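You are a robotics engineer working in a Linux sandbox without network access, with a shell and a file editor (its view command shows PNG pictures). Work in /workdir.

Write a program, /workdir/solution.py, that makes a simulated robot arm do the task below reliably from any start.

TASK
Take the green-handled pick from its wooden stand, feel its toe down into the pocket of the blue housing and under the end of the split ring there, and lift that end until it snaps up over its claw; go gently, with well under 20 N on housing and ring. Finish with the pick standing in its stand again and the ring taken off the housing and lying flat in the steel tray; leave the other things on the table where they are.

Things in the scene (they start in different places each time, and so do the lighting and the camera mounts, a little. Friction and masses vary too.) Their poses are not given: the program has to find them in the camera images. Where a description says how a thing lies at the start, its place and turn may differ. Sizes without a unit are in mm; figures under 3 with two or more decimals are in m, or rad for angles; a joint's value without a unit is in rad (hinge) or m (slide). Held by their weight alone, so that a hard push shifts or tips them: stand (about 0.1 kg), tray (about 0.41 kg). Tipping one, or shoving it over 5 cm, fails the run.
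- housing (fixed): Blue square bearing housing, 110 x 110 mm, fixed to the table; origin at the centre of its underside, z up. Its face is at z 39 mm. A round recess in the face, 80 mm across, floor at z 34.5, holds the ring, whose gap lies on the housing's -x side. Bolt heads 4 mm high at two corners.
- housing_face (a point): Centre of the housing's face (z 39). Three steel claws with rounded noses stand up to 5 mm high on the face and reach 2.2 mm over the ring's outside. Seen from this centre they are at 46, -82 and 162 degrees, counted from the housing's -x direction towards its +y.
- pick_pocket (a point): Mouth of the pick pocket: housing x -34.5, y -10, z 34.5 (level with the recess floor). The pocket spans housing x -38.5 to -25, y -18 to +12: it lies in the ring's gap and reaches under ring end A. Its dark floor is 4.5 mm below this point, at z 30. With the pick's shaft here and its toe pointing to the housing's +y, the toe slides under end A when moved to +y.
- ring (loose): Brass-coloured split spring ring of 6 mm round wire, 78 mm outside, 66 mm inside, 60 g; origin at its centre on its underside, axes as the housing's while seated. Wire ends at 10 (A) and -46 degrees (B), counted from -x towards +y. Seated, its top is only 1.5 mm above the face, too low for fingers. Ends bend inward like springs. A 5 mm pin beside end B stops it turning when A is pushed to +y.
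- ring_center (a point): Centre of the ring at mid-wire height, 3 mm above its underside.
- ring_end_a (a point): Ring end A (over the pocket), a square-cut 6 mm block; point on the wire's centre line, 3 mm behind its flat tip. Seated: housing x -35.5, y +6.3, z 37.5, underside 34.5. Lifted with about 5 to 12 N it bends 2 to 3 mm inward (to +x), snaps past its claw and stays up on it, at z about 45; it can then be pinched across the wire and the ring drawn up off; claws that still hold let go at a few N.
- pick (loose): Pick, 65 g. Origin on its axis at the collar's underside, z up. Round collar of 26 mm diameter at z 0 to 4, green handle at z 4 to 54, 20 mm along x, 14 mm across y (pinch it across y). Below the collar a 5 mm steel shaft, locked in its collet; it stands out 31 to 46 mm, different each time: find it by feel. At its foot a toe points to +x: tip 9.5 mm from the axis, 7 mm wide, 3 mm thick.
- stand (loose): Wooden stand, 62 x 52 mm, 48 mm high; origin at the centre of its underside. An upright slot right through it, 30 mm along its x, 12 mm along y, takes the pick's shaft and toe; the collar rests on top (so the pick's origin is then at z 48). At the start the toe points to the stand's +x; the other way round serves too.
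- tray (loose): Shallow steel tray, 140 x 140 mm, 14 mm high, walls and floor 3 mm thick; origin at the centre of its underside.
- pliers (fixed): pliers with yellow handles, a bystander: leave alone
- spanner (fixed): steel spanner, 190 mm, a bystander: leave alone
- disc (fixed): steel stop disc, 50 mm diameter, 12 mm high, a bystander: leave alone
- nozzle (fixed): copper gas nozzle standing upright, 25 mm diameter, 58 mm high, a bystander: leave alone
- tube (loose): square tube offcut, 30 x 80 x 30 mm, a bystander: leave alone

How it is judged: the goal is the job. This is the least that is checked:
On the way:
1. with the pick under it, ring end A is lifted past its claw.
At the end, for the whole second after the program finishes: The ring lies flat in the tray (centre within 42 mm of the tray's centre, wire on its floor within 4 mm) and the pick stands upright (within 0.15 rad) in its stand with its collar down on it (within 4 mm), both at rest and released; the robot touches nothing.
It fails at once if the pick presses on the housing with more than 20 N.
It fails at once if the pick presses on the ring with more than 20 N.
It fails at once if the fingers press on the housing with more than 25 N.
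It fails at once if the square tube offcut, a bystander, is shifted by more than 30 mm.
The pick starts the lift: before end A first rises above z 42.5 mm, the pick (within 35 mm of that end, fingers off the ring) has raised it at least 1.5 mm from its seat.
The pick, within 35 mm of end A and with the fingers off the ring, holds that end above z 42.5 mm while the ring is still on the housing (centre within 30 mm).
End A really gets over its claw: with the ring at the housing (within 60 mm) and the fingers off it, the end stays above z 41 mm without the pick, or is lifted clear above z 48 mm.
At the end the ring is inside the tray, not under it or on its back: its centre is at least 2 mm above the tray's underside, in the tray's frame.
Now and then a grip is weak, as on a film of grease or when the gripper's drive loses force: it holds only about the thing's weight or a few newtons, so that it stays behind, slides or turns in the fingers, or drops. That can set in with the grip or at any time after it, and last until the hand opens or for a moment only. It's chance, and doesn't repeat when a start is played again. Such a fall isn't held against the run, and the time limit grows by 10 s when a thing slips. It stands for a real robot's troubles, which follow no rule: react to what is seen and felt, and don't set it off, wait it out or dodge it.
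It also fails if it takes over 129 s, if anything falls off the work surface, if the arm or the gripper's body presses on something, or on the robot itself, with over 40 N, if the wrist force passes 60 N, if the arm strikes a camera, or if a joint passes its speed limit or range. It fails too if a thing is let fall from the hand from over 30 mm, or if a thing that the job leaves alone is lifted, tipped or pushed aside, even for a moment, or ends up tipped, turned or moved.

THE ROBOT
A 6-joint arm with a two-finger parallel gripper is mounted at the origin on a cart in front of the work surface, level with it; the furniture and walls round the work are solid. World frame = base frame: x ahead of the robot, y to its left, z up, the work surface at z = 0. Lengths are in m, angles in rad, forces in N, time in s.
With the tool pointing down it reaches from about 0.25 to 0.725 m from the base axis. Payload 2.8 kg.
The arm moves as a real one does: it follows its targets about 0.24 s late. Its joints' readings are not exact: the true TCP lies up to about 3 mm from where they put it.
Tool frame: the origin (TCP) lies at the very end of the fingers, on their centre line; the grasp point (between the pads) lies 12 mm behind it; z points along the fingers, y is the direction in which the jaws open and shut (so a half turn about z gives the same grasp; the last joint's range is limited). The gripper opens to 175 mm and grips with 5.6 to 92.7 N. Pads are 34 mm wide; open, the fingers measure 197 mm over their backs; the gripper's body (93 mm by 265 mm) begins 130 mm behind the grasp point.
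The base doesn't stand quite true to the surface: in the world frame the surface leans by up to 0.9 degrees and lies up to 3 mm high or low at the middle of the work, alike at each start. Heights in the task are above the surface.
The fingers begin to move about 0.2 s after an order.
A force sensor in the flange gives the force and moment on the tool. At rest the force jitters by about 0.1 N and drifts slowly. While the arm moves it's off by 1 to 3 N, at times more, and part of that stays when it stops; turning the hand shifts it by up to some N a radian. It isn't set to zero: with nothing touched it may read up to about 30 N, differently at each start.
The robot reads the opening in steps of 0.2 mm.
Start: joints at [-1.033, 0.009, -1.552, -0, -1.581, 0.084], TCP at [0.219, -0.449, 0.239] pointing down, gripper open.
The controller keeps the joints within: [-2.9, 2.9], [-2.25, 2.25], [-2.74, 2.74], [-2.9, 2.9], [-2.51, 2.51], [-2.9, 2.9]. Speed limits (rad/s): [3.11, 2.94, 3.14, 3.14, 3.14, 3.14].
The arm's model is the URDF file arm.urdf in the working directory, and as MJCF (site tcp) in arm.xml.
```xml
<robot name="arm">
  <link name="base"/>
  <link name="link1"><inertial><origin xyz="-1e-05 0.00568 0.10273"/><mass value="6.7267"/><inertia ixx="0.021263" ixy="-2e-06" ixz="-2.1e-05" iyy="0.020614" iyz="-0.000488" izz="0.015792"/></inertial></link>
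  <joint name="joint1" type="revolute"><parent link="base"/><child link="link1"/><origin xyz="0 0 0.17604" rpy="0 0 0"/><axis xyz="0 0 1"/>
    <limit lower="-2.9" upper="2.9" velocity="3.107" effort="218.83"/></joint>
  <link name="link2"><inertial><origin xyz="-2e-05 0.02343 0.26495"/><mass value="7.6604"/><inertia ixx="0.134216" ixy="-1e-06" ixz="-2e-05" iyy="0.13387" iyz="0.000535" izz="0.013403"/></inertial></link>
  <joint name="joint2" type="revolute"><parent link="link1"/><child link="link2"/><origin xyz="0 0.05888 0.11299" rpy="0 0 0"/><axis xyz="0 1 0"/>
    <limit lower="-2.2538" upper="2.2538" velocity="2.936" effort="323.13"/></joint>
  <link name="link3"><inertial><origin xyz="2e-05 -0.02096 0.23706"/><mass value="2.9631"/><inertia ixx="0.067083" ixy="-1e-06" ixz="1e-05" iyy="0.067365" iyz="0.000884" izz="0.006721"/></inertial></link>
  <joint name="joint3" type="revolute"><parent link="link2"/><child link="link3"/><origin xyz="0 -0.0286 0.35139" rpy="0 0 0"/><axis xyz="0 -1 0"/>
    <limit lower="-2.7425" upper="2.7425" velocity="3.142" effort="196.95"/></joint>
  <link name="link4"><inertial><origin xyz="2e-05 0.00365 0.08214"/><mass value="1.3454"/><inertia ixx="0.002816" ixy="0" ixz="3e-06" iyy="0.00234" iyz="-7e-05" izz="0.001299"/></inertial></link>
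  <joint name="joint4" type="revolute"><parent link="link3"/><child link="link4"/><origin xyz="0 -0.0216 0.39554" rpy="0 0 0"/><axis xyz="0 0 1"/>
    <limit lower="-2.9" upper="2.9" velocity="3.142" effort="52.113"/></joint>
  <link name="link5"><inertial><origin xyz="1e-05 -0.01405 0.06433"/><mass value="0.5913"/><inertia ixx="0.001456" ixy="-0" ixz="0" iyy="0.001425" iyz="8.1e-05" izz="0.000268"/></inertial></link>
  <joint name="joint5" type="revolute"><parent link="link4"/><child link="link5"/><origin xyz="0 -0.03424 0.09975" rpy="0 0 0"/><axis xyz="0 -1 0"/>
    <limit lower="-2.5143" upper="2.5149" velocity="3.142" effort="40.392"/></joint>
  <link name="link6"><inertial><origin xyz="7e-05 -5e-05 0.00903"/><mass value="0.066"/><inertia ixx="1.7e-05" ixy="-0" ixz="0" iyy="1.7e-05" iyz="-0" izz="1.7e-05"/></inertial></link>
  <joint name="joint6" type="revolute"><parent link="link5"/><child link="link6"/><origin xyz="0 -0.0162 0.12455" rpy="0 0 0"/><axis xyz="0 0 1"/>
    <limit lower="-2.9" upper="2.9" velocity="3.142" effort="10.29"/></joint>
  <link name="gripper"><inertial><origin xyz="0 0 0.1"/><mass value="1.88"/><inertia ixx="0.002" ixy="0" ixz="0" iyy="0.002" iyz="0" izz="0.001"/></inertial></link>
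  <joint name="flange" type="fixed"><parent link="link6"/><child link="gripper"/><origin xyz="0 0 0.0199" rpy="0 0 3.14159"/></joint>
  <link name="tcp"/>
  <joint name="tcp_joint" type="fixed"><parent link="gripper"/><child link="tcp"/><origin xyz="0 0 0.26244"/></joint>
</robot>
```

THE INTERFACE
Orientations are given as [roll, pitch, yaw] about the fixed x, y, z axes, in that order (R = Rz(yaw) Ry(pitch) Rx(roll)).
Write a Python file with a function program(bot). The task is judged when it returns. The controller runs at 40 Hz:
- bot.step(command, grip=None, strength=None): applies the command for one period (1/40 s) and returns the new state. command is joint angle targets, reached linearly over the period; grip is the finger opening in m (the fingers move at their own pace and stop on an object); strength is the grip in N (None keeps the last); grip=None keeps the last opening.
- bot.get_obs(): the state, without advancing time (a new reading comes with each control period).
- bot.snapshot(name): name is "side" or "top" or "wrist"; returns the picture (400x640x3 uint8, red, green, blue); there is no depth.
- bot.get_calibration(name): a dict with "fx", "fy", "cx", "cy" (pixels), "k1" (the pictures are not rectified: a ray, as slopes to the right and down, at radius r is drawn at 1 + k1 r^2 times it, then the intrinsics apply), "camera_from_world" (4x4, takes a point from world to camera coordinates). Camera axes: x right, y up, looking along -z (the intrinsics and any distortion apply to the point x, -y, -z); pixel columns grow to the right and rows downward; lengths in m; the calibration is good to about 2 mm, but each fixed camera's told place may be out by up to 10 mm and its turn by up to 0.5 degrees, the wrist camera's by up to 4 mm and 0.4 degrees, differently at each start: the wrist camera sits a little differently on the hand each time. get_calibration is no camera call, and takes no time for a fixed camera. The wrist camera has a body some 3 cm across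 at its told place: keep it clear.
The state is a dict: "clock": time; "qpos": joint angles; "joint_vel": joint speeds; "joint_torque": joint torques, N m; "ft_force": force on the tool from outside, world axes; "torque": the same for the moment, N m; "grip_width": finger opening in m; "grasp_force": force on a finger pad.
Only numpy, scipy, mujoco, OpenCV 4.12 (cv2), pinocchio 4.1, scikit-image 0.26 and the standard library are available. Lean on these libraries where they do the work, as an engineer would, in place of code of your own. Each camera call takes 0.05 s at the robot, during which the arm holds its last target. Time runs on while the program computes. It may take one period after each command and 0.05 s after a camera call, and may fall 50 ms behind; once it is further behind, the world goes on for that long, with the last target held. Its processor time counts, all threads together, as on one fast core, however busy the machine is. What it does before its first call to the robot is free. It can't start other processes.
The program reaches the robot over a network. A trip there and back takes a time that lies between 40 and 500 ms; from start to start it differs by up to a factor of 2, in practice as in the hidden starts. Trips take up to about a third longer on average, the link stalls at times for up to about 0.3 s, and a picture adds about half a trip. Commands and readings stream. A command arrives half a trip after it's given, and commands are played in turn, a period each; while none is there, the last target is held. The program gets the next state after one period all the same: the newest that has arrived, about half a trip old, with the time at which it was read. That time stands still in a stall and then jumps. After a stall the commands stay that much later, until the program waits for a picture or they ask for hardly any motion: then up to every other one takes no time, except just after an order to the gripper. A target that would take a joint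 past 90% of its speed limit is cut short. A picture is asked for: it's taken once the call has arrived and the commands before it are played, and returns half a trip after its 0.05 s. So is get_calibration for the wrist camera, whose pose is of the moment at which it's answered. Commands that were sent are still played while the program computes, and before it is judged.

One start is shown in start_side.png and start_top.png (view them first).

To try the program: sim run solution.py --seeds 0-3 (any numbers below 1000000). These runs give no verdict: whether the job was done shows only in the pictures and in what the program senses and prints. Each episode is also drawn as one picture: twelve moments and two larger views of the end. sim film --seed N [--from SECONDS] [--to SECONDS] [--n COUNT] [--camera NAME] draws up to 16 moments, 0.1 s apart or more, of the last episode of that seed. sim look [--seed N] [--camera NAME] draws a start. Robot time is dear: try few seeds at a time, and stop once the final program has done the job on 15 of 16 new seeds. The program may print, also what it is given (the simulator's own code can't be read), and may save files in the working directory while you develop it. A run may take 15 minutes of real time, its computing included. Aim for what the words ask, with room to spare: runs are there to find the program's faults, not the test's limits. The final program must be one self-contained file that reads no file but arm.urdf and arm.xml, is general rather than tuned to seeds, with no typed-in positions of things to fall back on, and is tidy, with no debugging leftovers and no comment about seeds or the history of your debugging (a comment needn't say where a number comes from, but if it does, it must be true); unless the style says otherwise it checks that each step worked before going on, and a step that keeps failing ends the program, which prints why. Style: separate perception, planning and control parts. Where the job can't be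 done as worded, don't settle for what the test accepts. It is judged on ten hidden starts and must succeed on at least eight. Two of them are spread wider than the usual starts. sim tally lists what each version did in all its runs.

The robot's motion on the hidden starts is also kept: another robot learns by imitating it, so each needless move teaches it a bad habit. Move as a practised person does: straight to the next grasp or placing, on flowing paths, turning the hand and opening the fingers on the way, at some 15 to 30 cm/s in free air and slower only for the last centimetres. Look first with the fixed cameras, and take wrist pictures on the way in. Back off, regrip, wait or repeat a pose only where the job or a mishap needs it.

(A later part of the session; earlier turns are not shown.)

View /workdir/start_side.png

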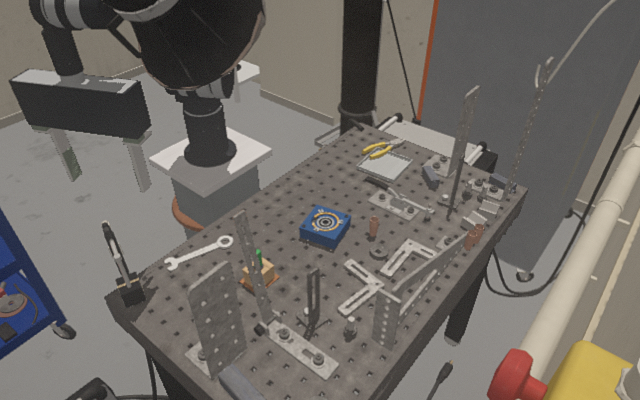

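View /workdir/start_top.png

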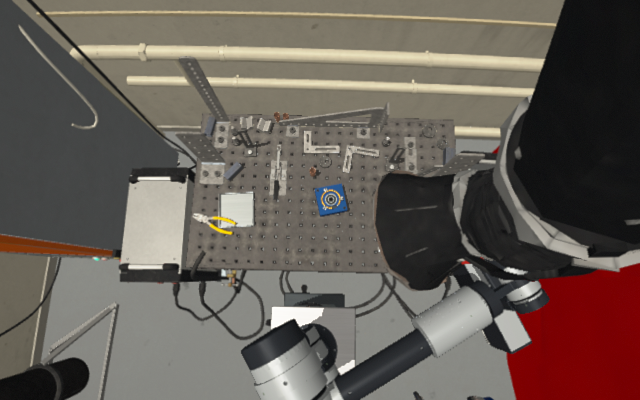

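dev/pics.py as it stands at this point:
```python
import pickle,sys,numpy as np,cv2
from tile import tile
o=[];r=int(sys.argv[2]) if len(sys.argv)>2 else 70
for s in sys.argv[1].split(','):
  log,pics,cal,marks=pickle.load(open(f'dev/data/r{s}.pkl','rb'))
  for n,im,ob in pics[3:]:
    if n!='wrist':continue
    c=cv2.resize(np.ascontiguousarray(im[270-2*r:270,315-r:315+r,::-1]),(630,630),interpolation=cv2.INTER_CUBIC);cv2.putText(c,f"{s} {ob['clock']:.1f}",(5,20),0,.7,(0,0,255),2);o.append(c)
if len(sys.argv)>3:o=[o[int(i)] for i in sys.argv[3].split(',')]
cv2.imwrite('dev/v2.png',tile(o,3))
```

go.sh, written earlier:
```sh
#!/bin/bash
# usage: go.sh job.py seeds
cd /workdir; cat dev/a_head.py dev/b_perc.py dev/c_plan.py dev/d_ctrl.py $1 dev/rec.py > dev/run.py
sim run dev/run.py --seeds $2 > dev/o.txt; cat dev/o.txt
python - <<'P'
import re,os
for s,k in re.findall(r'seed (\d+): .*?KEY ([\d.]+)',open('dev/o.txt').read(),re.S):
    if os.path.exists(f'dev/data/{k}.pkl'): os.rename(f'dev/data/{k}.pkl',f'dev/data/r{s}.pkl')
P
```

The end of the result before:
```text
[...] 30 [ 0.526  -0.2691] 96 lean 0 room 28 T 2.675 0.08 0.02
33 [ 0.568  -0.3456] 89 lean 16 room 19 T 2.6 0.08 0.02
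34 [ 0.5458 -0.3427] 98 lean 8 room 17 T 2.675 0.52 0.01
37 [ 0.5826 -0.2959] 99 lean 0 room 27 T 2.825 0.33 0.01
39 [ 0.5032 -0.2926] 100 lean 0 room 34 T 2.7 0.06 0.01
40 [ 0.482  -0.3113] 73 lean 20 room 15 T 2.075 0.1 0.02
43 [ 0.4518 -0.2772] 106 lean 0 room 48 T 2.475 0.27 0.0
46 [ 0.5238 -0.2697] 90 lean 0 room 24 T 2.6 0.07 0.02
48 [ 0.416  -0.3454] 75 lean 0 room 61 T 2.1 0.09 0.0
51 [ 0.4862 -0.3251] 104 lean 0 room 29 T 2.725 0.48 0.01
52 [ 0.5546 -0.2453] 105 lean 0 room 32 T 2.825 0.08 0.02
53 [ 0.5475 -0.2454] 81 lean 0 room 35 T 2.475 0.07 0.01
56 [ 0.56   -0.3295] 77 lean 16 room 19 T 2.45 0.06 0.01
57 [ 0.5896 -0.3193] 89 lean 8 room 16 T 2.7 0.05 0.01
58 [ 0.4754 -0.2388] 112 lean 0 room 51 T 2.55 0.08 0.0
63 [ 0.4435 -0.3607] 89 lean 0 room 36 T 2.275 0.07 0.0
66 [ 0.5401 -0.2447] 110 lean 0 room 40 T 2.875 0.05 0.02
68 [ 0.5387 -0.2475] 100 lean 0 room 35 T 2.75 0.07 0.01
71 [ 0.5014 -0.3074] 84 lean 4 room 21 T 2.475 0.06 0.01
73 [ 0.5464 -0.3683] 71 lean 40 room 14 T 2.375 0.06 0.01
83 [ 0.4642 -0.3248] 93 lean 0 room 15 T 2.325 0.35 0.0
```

```bash
cd /workdir; dev/go.sh dev/e_job.py 73,33 | grep -v "see "; python dev/pics.py 73 90 0,1,2,3,4,5
```

View /workdir/dev/v2.png

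```text
seed 73: stopped at 15.25 s: the force at the wrist passed 60 N (15.25 s, 0.38 s of it while the program computed)
  peaks (forces smoothed over 0.04 s; joint_speed as a share of its limit): {'wrist_N': 60.92, 'joint_speed': 0.53}
  printed:
    KEY 5.0798
    [1.7] standing [(0.93, 1.0)]
    [5.3] standing [(0.96, 1.0)]
    [5.3] stand [ 0.5443 -0.3676  0.    ] 1.2251575828499597 [-0.0012  0.0014  0.048 ]
    [8.9] held support 1.0
    [8.9] held [-0.9018  0.     13.9594] 1.6
    the toe points the other way - putting the pick back to grip it from that side
    [13.3] seated True 0.18633875466431832
    stopped: a place is out of the arm's reach
seed 33: ran (61.3 s, 0.57 s of it while the program computed)
  peaks (forces smoothed over 0.04 s; joint_speed as a share of its limit): {'wrist_N': 9.89, 'joint_speed': 0.32}
  printed:
    KEY 0.6729
    [2.3] standing [(0.94, 0.91)]
    [6.2] standing [(1.0, 1.0)]
    [6.2] stand [ 0.5638 -0.3434  0.    ] 1.5395484394350496 [-0.0009 -0.0009  0.048 ]
    [10.3] held support 1.0
    [10.3] held [-0.4767  0.     13.7517] 0.8
    [13.2] held support 1.0
    [13.2] held [-0.2104  0.     13.3784] 0.4
    [13.2] housing [ 0.5934 -0.0435  0.0011] 0.09832818640214445 0.0025
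    [21.7] floor; shaft 38.7060969778916
    [26.9] slid 9.049029939741686 -0.001492914767600717
    [32.0] lifted False 0.00525
    [32.0] held support 1.0
    [32.0] held [-0.3511  0.     13.6413] 0.6
    [35.6] held support 1.0
    [35.6] held [-0.4789  0.     13.7749] 0.8
    [40.1] seated True 0.30911890284549687
    [43.9] ring [-1.3414  2.0954 43.    ] 1.4 0.31476432 0.00475
    [49.7] held ring 0.004805 0.014322544404910237
    [52.4] tray support 0.859375
    [52.4] held ring 0.004805 0.014322544404910237
    [52.4] tray [0.4387 0.1641 0.0012] [0.406  0.164  0.0042] 1.37881010907552 0.2215845794422973
    [57.0] let go at 2.47330884223608
    done: the ring lies in the tray and the pick is in its stand
seed 33 drawn, picture: /workdir/pics/film_62_33.png
seed 73 drawn, picture: /workdir/pics/film_62_73.png
2 run
Traceback (most recent call last):
  File "/workdir/dev/pics.py", line 9, in <module>
    if len(sys.argv)>3:o=[o[int(i)] for i in sys.argv[3].split(',')]
                          ~^^^^^^^^
IndexError: list index out of range
```

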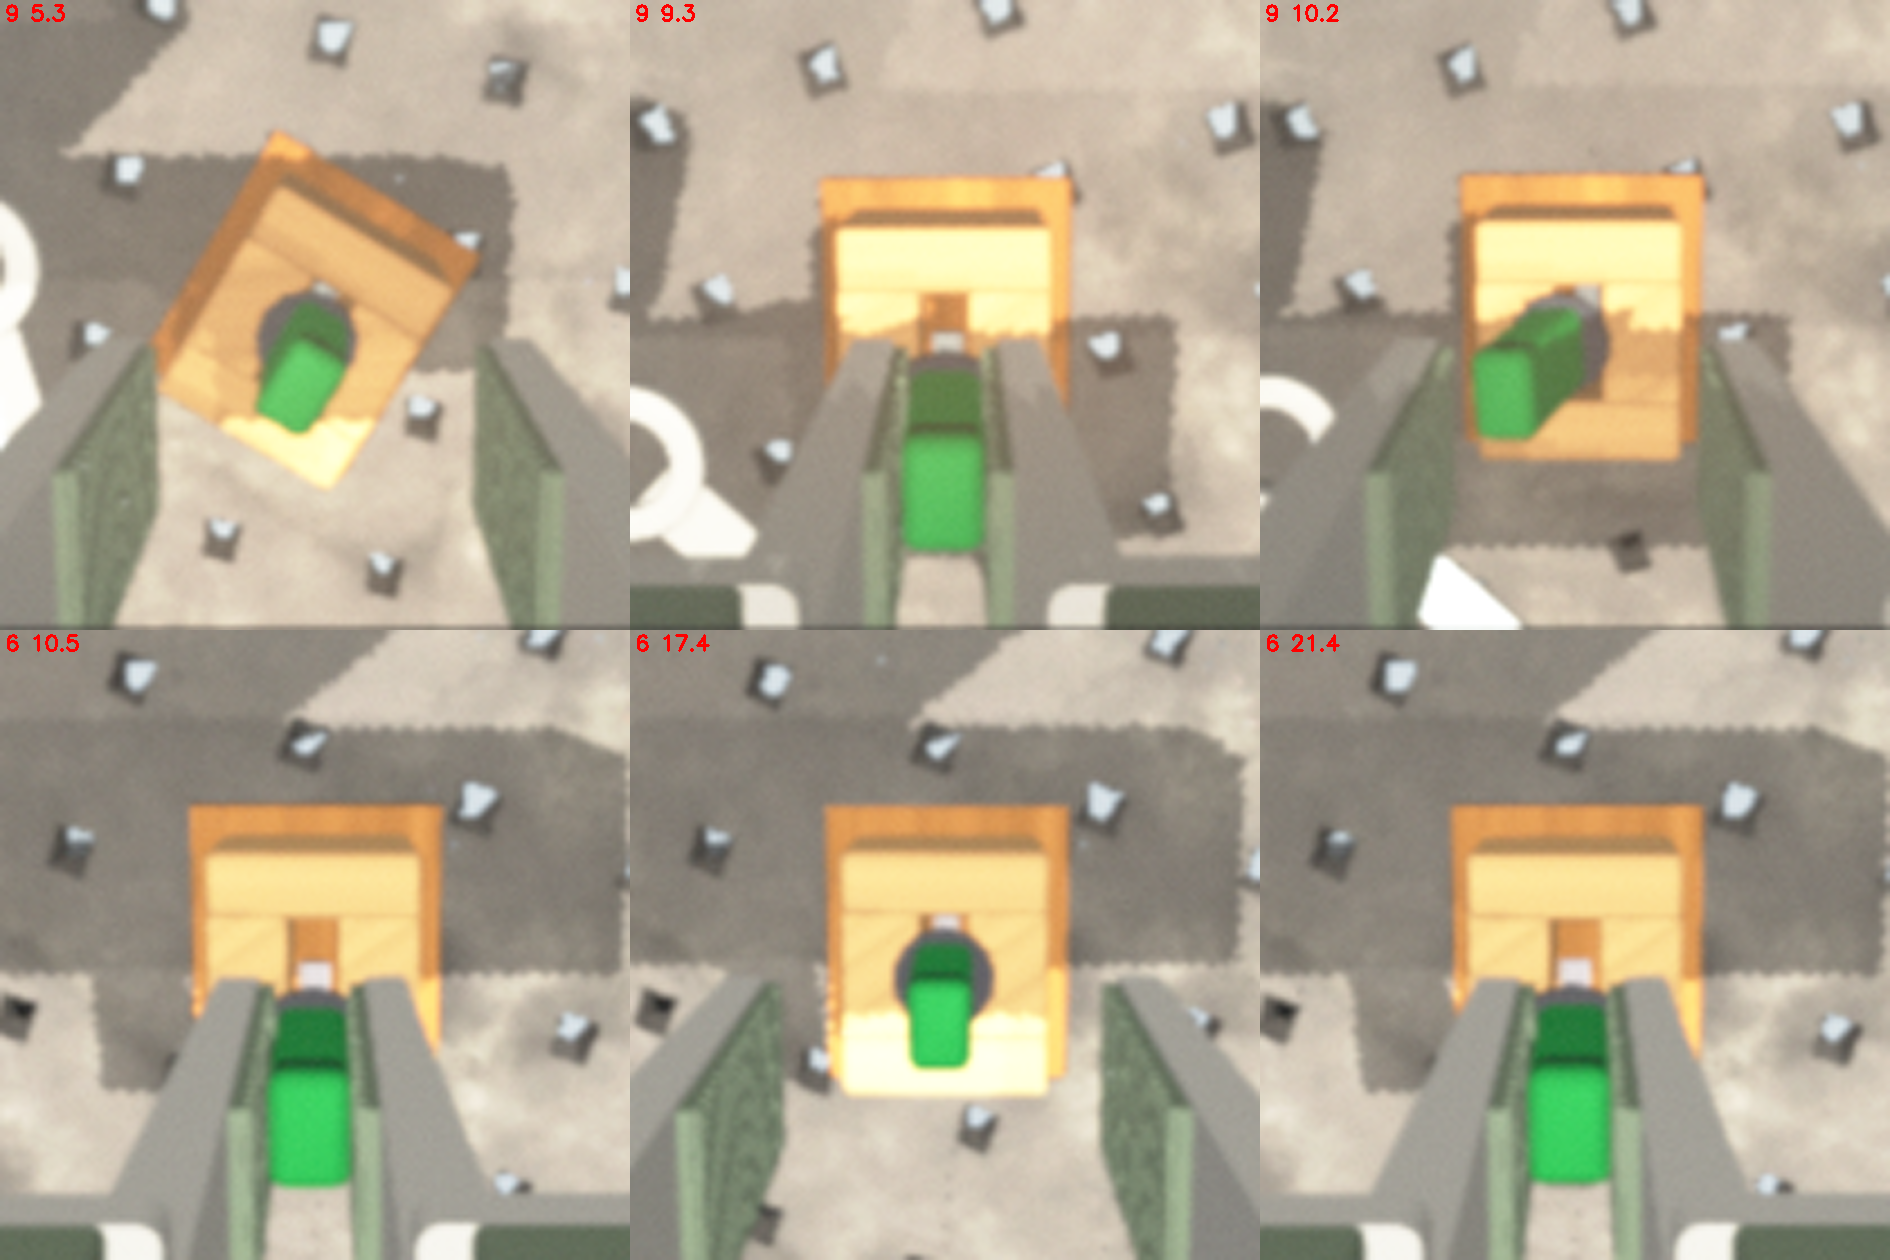

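```bash
cd /workdir; wc -l dev/{a_head,b_perc,b2_perc,c_plan,d_ctrl,e_job}.py; cat dev/a_head.py dev/b_perc.py
```

```bash
cd /workdir; cat dev/b2_perc.py dev/c_plan.py
```

```bash
cd /workdir; cat dev/d_ctrl.py; cat dev/go.sh dev/pics.py dev/t2.py
```

```bash
cd /workdir; cat dev/e_job.py; cat dev/o.txt | tail -60
```

```text
   85 dev/a_head.py
  254 dev/b_perc.py
   79 dev/b2_perc.py
  159 dev/c_plan.py
  189 dev/d_ctrl.py
  341 dev/e_job.py
 1107 total
"""Lift a split ring off its housing with a pick, and lay the ring in the tray.

The parts, in order: shapes, perception, planning, control, and the job itself.
Lengths are in metres; shapes are typed in millimetres.
"""
import itertools

import cv2
import mujoco
import numpy as np
from scipy.ndimage import gaussian_filter1d, map_coordinates
from scipy.optimize import least_squares
from scipy.spatial.transform import Rotation

MM = 1e-3
DT = 1 / 40
UP = np.array([0.0, 0.0, 1.0])


class Failed(Exception):
    """A step did not work and cannot be put right."""


# ------------------------------------------------------------------- shapes

def pose(xyz=(0, 0, 0), yaw=0.0, rotvec=None):
    T = np.eye(4)
    T[:3, :3] = Rotation.from_rotvec(yaw * UP if rotvec is None else rotvec).as_matrix()
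    T[:3, 3] = xyz
    return T


def apply(T, points):
    return np.asarray(points) @ T[:3, :3].T + T[:3, 3]


def yaw_of(T):
    return np.arctan2(T[1, 0], T[0, 0])


def nearest_turn(angle, reference, period=2 * np.pi):
    """The angle, changed by whole periods to lie nearest the reference."""
    return angle + period * np.round((reference - angle) / period)


def box(x, y, z):
    return np.array(list(itertools.product(x, y, z)), float) * MM


def arc(degrees, radius=36.0, z=0.0):
    """Points of a circle; angles count from -x towards +y, as on the housing."""
    a = np.radians(degrees)
    return np.stack(np.broadcast_arrays(-radius * np.cos(a), radius * np.sin(a), z), -1) * MM


def mirrored(x, y, z):
    return [box(x, y, z), box(x, np.negative(y), z)]


def pad_shapes(opening):
    """The green linings of the fingers, in the tool frame."""
    half = opening / MM / 2
    return mirrored((-15.4, 15.4), (half, half + 3), (-1.6, -79.7))


def finger_shapes(opening):
    half = opening / MM / 2
    return mirrored((-18, 18), (half, half + 14), (0, -130))


HOUSING = [box((-55, 55), (-55, 55), (0, 39))]
STAND = [box((-39, 39), (-34, 34), (0, 4)), box((-31, 31), (-26, 26), (0, 48))]
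HANDLE = [np.vstack([box((-9.5, 9.5), (-4.5, 4.5), (4, 53)), box((-7, 7), (-7, 7), (4, 53))])]
TRAY = [box((-70, 70), (-70, 70), (14,))]
STAND_TOP = 48 * MM
FACE = 39 * MM
POCKET_FLOOR = 30 * MM
SEATED_WIRE = 37.5 * MM
TRAY_FLOOR = 3 * MM
WIRE = 6 * MM
SHAFT_MIN, SHAFT_MAX = 31 * MM, 46 * MM
WIRE_ARC = np.arange(10.0, 312.0, 3.0)
GAP_ARC = np.arange(-38.0, 0.0, 3.0)


# --------------------------------------------------------------- perception

BENCH_X, BENCH_Y = (0.28, 0.74), (-0.50, 0.50)  # the part of the bench within reach
BODY_ROW = 264  # from this row down a wrist picture shows the gripper's body


class View:
    """A picture, with the camera model and colour channels needed to read it."""

    def __init__(self, image, calibration, camera=None, hidden=(), rows=None):
        self.rgb = image.astype(np.float32)
        self.camera = np.linalg.inv(calibration["camera_from_world"]) if camera is None else camera
        self.from_world = np.linalg.inv(self.camera)
        self.focal = np.array([calibration["fx"], calibration["fy"]])
        self.centre = np.array([calibration["cx"], calibration["cy"]])
        self.k1 = calibration["k1"]
        self.hidden = list(hidden)
        self.clear = np.zeros(image.shape[:2], np.float32)
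        self.clear[3:(rows or len(image) - 3), 3:-3] = 1
        for shape in self.hidden:
            cv2.fillConvexPoly(self.clear, cv2.convexHull(self.project(shape).round().astype(np.int32)), 0)
        r, g, b = cv2.split(self.rgb)
        self.grey = (r + g + b) / 3
        level = self.grey + 10
        self.blue = (b - r) / level
        self.wood = -self.blue
        self.brass = (np.minimum(r, g) - b) / level
        self.green = cv2.morphologyEx(((g - np.maximum(r, b)) / level).clip(0, 0.4), cv2.MORPH_CLOSE, np.ones((5, 5)))
        self.lining = (g - (r + b) / 2) / level

    def project(self, points):
        p = apply(self.from_world, points)
        slope = p[..., :2] * (1, -1) / np.maximum(-p[..., 2:], 1e-3)
        r2 = np.minimum((slope ** 2).sum(-1, keepdims=True), 4)
        return self.centre + self.focal * slope * (1 + self.k1 * r2)

    def at(self, channel, pixels):
        return map_coordinates(channel, [pixels[..., 1], pixels[..., 0]], order=1, mode="constant")

    def sees(self, pixels):
        return self.at(self.clear, pixels) > 0.99

    def plan(self, channel, grid):
        """The channel as seen at a grid of world points; 0 where the view is blocked."""
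        pixels = self.project(grid).astype(np.float32)
        return cv2.remap(channel * self.clear, pixels, None, cv2.INTER_LINEAR)


def plane_grid(xs, ys, z, step):
    x, y = np.meshgrid(np.arange(*xs, step), np.arange(*ys, step), indexing="ij")
    return np.dstack([x, y, np.full_like(x, z)])


def grid_round(point, radius, step):
    x, y, z = point
    return plane_grid((x - radius, x + radius), (y - radius, y + radius), z, step)


def largest_blob(mask, grid, close=1):
    """The world points of the mask's largest patch."""
    mask = cv2.morphologyEx(mask.astype(np.uint8), cv2.MORPH_CLOSE, np.ones((close, close), np.uint8))
    count, labels, stats, _ = cv2.connectedComponentsWithStats(mask)
    if count < 2:
        return np.empty((0, 3))
    return grid[labels == 1 + stats[1:, cv2.CC_STAT_AREA].argmax()]


def bounding_square(points):
    centre, _, degrees = cv2.minAreaRect((points[:, :2] / MM).astype(np.float32))
    return np.array(centre) * MM, np.radians(degrees)


def outline(view, shapes, hidden):
    """Samples on the visible outline of convex shapes: weights over the corners, and outward normals."""
    corners = [view.project(s).astype(np.float32) for s in [*shapes, *hidden]]
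    hulls = [cv2.convexHull(c, returnPoints=False)[:, 0] for c in corners]
    polygons = [c[h] for c, h in zip(corners, hulls)]
    first = np.cumsum([0] + [len(s) for s in shapes])
    weights, normals = [], []
    for k in range(len(shapes)):
        others = polygons[:k] + polygons[k + 1:]
        for i, j in zip(hulls[k], np.roll(hulls[k], -1)):
            start, side = corners[k][i], corners[k][j] - corners[k][i]
            length = float(np.hypot(*side))
            if length < 4:
                continue
            normal = np.array([side[1], -side[0]]) / length
            normal *= np.sign(normal @ (start - corners[k].mean(0)))
            for t in np.linspace(1.5 / length, 1 - 1.5 / length, int(length / 2)):
                pixel = (start + t * side).tolist()
                if all(cv2.pointPolygonTest(p, pixel, True) < -2 for p in others):
                    row = np.zeros(first[-1])
                    row[first[k] + i], row[first[k] + j] = 1 - t, t
                    weights.append(row)
                    normals.append(normal)
    return np.reshape(weights, (-1, first[-1])), np.reshape(normals, (-1, 2))


def find_edges(view, channel, pixels, normals, reach):
    """Where along each normal the channel falls most steeply, and how steeply."""
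    steps = np.arange(-reach - 2, reach + 2.1, 0.25)
    profile = view.at(channel, pixels[:, None] + steps[None, :, None] * normals[:, None])
    fall = -4 * gaussian_filter1d(profile, 3, axis=1, order=1)
    best, rows = fall[:, 8:-8].argmax(1) + 8, np.arange(len(pixels))
    before, peak, after = (fall[rows, best + d] for d in (-1, 0, 1))
    shift = 0.125 * (before - after) / np.minimum(before - 2 * peak + after, -1e-9)
    offset = np.clip(steps[best] + shift, -reach, reach)
    return pixels + offset[:, None] * normals, peak * (peak >= np.maximum(before, after))


def fit_outline(view, channel, shapes, place, spread, contrast, reaches=(6, 3, 2), hidden=()):
    """Fit the parameters of place(x) -> pose, so that the shapes' outline lies on the channel's edges.

    The parameters start at zero, with the given spread. Returns the pose and the
    share of the visible outline that lies on an edge.
    """
    spread, corners = np.asarray(spread), np.vstack(shapes)
    x, support = np.zeros(len(spread)), 0.0
    for reach in reaches:
        weights, normals = outline(view, [apply(place(x), s) for s in shapes], hidden)
        points = weights @ corners
        pixels = view.project(apply(place(x), points))
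        seen = view.sees(pixels + 2 * normals) & view.sees(pixels - 2 * normals)
        edges, strength = find_edges(view, channel, pixels, normals, reach)
        use = seen & (strength > contrast)
        if use.sum() < 8:
            return place(x), 0.0

        def residuals(x):
            miss = ((view.project(apply(place(x), points[use])) - edges[use]) * normals[use]).sum(1)
            return np.r_[miss / 0.5, x / spread]

        fit = least_squares(residuals, x, x_scale=spread, loss="soft_l1" if reach > 2 else "cauchy", max_nfev=15)
        x, support = fit.x, (np.abs(fit.fun[:use.sum()]) < 2).sum() / seen.sum()
    return place(x), support


def on_bench(guess):
    """Placement of a thing that stands at a known height: x, y and turn, from a guess."""
    return lambda x: guess @ pose((x[0], x[1], 0), x[2])


def calibrate_mount(image, calibration, told, opening):
    """The wrist camera's true pose on the hand, from where it sees the finger linings."""
    view = View(image, calibration, told, rows=BODY_ROW)
    back = np.linalg.inv(told)
    shift, support = fit_outline(view, view.lining, pad_shapes(opening),
                                 lambda x: told @ pose(x[:3], rotvec=x[3:]) @ back,
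                                 [2 * MM, 2 * MM, 6 * MM] + [0.003] * 3, 0.012, reaches=(9, 4, 2))
    if support < 0.5:
        raise Failed("the wrist camera does not see the fingers")
    return np.linalg.inv(shift) @ told


def face_the_gap(view, housing):
    """Of the square housing's four turns, the one that has the ring's gap at -x."""
    def brass_in_gap(T):
        gap = view.project(apply(T, arc(GAP_ARC, z=SEATED_WIRE / MM)))
        return view.at(view.brass, gap).mean()
    return min((housing @ pose(yaw=k * np.pi / 2) for k in range(4)), key=brass_in_gap)


def spot_housing(views):
    """Rough pose of the housing, from the first view that shows it whole."""
    grid = plane_grid(BENCH_X, BENCH_Y, FACE, 3 * MM)
    for view in views:
        patch = largest_blob(view.plan(view.blue, grid) > 0.45, grid, close=5)
        if len(patch) > 400:
            centre, yaw = bounding_square(patch)
            housing, support = fit_outline(view, view.blue, HOUSING, on_bench(pose([*centre, 0], yaw)),
                                           [0.02, 0.02, 0.3], 0.05, reaches=(5, 3, 2))
            if support > 0.6:
                return face_the_gap(view, housing)
    raise Failed("the housing is not to be seen")


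def locate_housing(view, guess):
    """Pose of the housing from close by; its apparent size gives the height."""
    housing, support = fit_outline(view, view.blue, HOUSING, lambda x: guess @ pose(x[:3], x[3]),
                                   [0.01, 0.01, 0.005, 0.1], 0.06, reaches=(20, 6, 2, 2))
    if support < 0.6 or abs(housing[2, 3]) > 10 * MM:
        raise Failed("the wrist camera does not find the housing")
    return housing


def locate_standing_pick(view, guess):
    """Poses of the stand and the pick near a guessed stand, up to a half turn. A pick that leans gives None."""
    grid = grid_round(guess[:3, 3] + (STAND_TOP + 29 * MM) * UP, 0.07, 1 * MM)
    handle = largest_blob(view.plan(view.green, grid) > 0.3, grid)
    if len(handle) < 100:
        raise Failed("the pick is not at its stand")
    middle = handle.mean(0)
    starts = [pose(middle * (1, 1, 0), yaw_of(guess) + turn) for turn in np.radians((0, 30, -30, 60, -60, 90))]
    fits = []
    for start in [*starts, guess]:
        stand, on_wood = fit_outline(view, view.wood, STAND, on_bench(start), [0.01, 0.01, 0.3], 0.03,
                                     reaches=(10, 5, 2, 2), hidden=[middle + box((-13, 13), (-13, 13), (-27, 27))])
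        pick, on_green = fit_outline(view, view.green, HANDLE, on_bench(stand @ pose(STAND_TOP * UP)),
                                     [0.005, 0.003, 0.03], 0.04)
        fits.append((on_wood, on_green, stand, pick))
        if min(on_wood, on_green) > 0.8:
            break
    on_wood, on_green, stand, pick = max(fits, key=lambda fit: 2 * fit[0] + fit[1])
    mark('standing', [(round(float(f[0]), 2), round(float(f[1]), 2)) for f in fits])  # DEV
    if on_wood < 0.5 or np.linalg.norm((middle - stand[:3, 3])[:2]) > 35 * MM:
        raise Failed("the pick is not at its stand")
    return stand, pick if on_green > 0.65 and np.linalg.norm((pick - stand)[:2, 3]) < 8 * MM else None


def spot_stand(views, yaw):
    """Rough pose of the stand, turned towards the given yaw, from the first view that shows the pick's handle."""
    grid = plane_grid(BENCH_X, BENCH_Y, STAND_TOP + 30 * MM, 3 * MM)
    for view in views:
        handle = largest_blob(view.plan(view.green, grid) > 0.3, grid)
        if len(handle) > 20:
            rough = pose(handle.mean(0) * (1, 1, 0), yaw)
            if np.linalg.norm(view.camera[:3, 3] - rough[:3, 3]) > 0.8:
                return rough  # too far off to tell its turn
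            try:
                stand, pick = locate_standing_pick(view, rough)
            except Failed:
                return rough
            return rough if pick is None else pose(stand[:3, 3], nearest_turn(yaw_of(stand), yaw, np.pi))
    raise Failed("the pick is not to be seen")


def spot_tray(views):
    """Rough pose of the tray: the square of its size that is brightest against its surroundings."""
    step = 4 * MM
    grid = plane_grid((BENCH_X[0] - 0.04, BENCH_X[1] + 0.04), BENCH_Y, 8 * MM, step)
    evidence = 0
    for view in views:
        grey = view.plan(view.rgb.min(2), grid)
        open_bench = (view.plan(view.clear, grid) > 0.99) & (view.plan(np.abs(view.blue), grid) < 0.4)
        if open_bench.any():
            level = np.log((grey + 1) / np.percentile(grey[open_bench], 60))
            solid = cv2.morphologyEx(level.astype(np.float32), cv2.MORPH_OPEN, np.ones((5, 5), np.uint8))
            evidence = evidence + np.clip(solid + 0.1, -0.15, 0.4) * open_bench
    x, y = np.mgrid[-27:28, -27:28] * step
    best = (-np.inf, None)
    for yaw in np.radians(np.arange(0, 90, 6)):
        c, s = np.cos(yaw), np.sin(yaw)
        size = np.maximum(np.abs(c * x + s * y), np.abs(c * y - s * x))
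        inside, around = size < 66 * MM, (size > 74 * MM) & (size < 90 * MM)
        kernel = inside / inside.sum() - around / around.sum()
        score = cv2.filter2D(np.float32(evidence), -1, kernel, borderType=cv2.BORDER_CONSTANT)
        score[:20], score[-20:] = -1, -1
        cell = np.unravel_index(score.argmax(), score.shape)
        best = max(best, (score[cell], pose(grid[cell] * (1, 1, 0), yaw)), key=lambda b: b[0])
    if best[0] < 0.1:
        raise Failed("the tray is not to be seen")
    return best[1]
```

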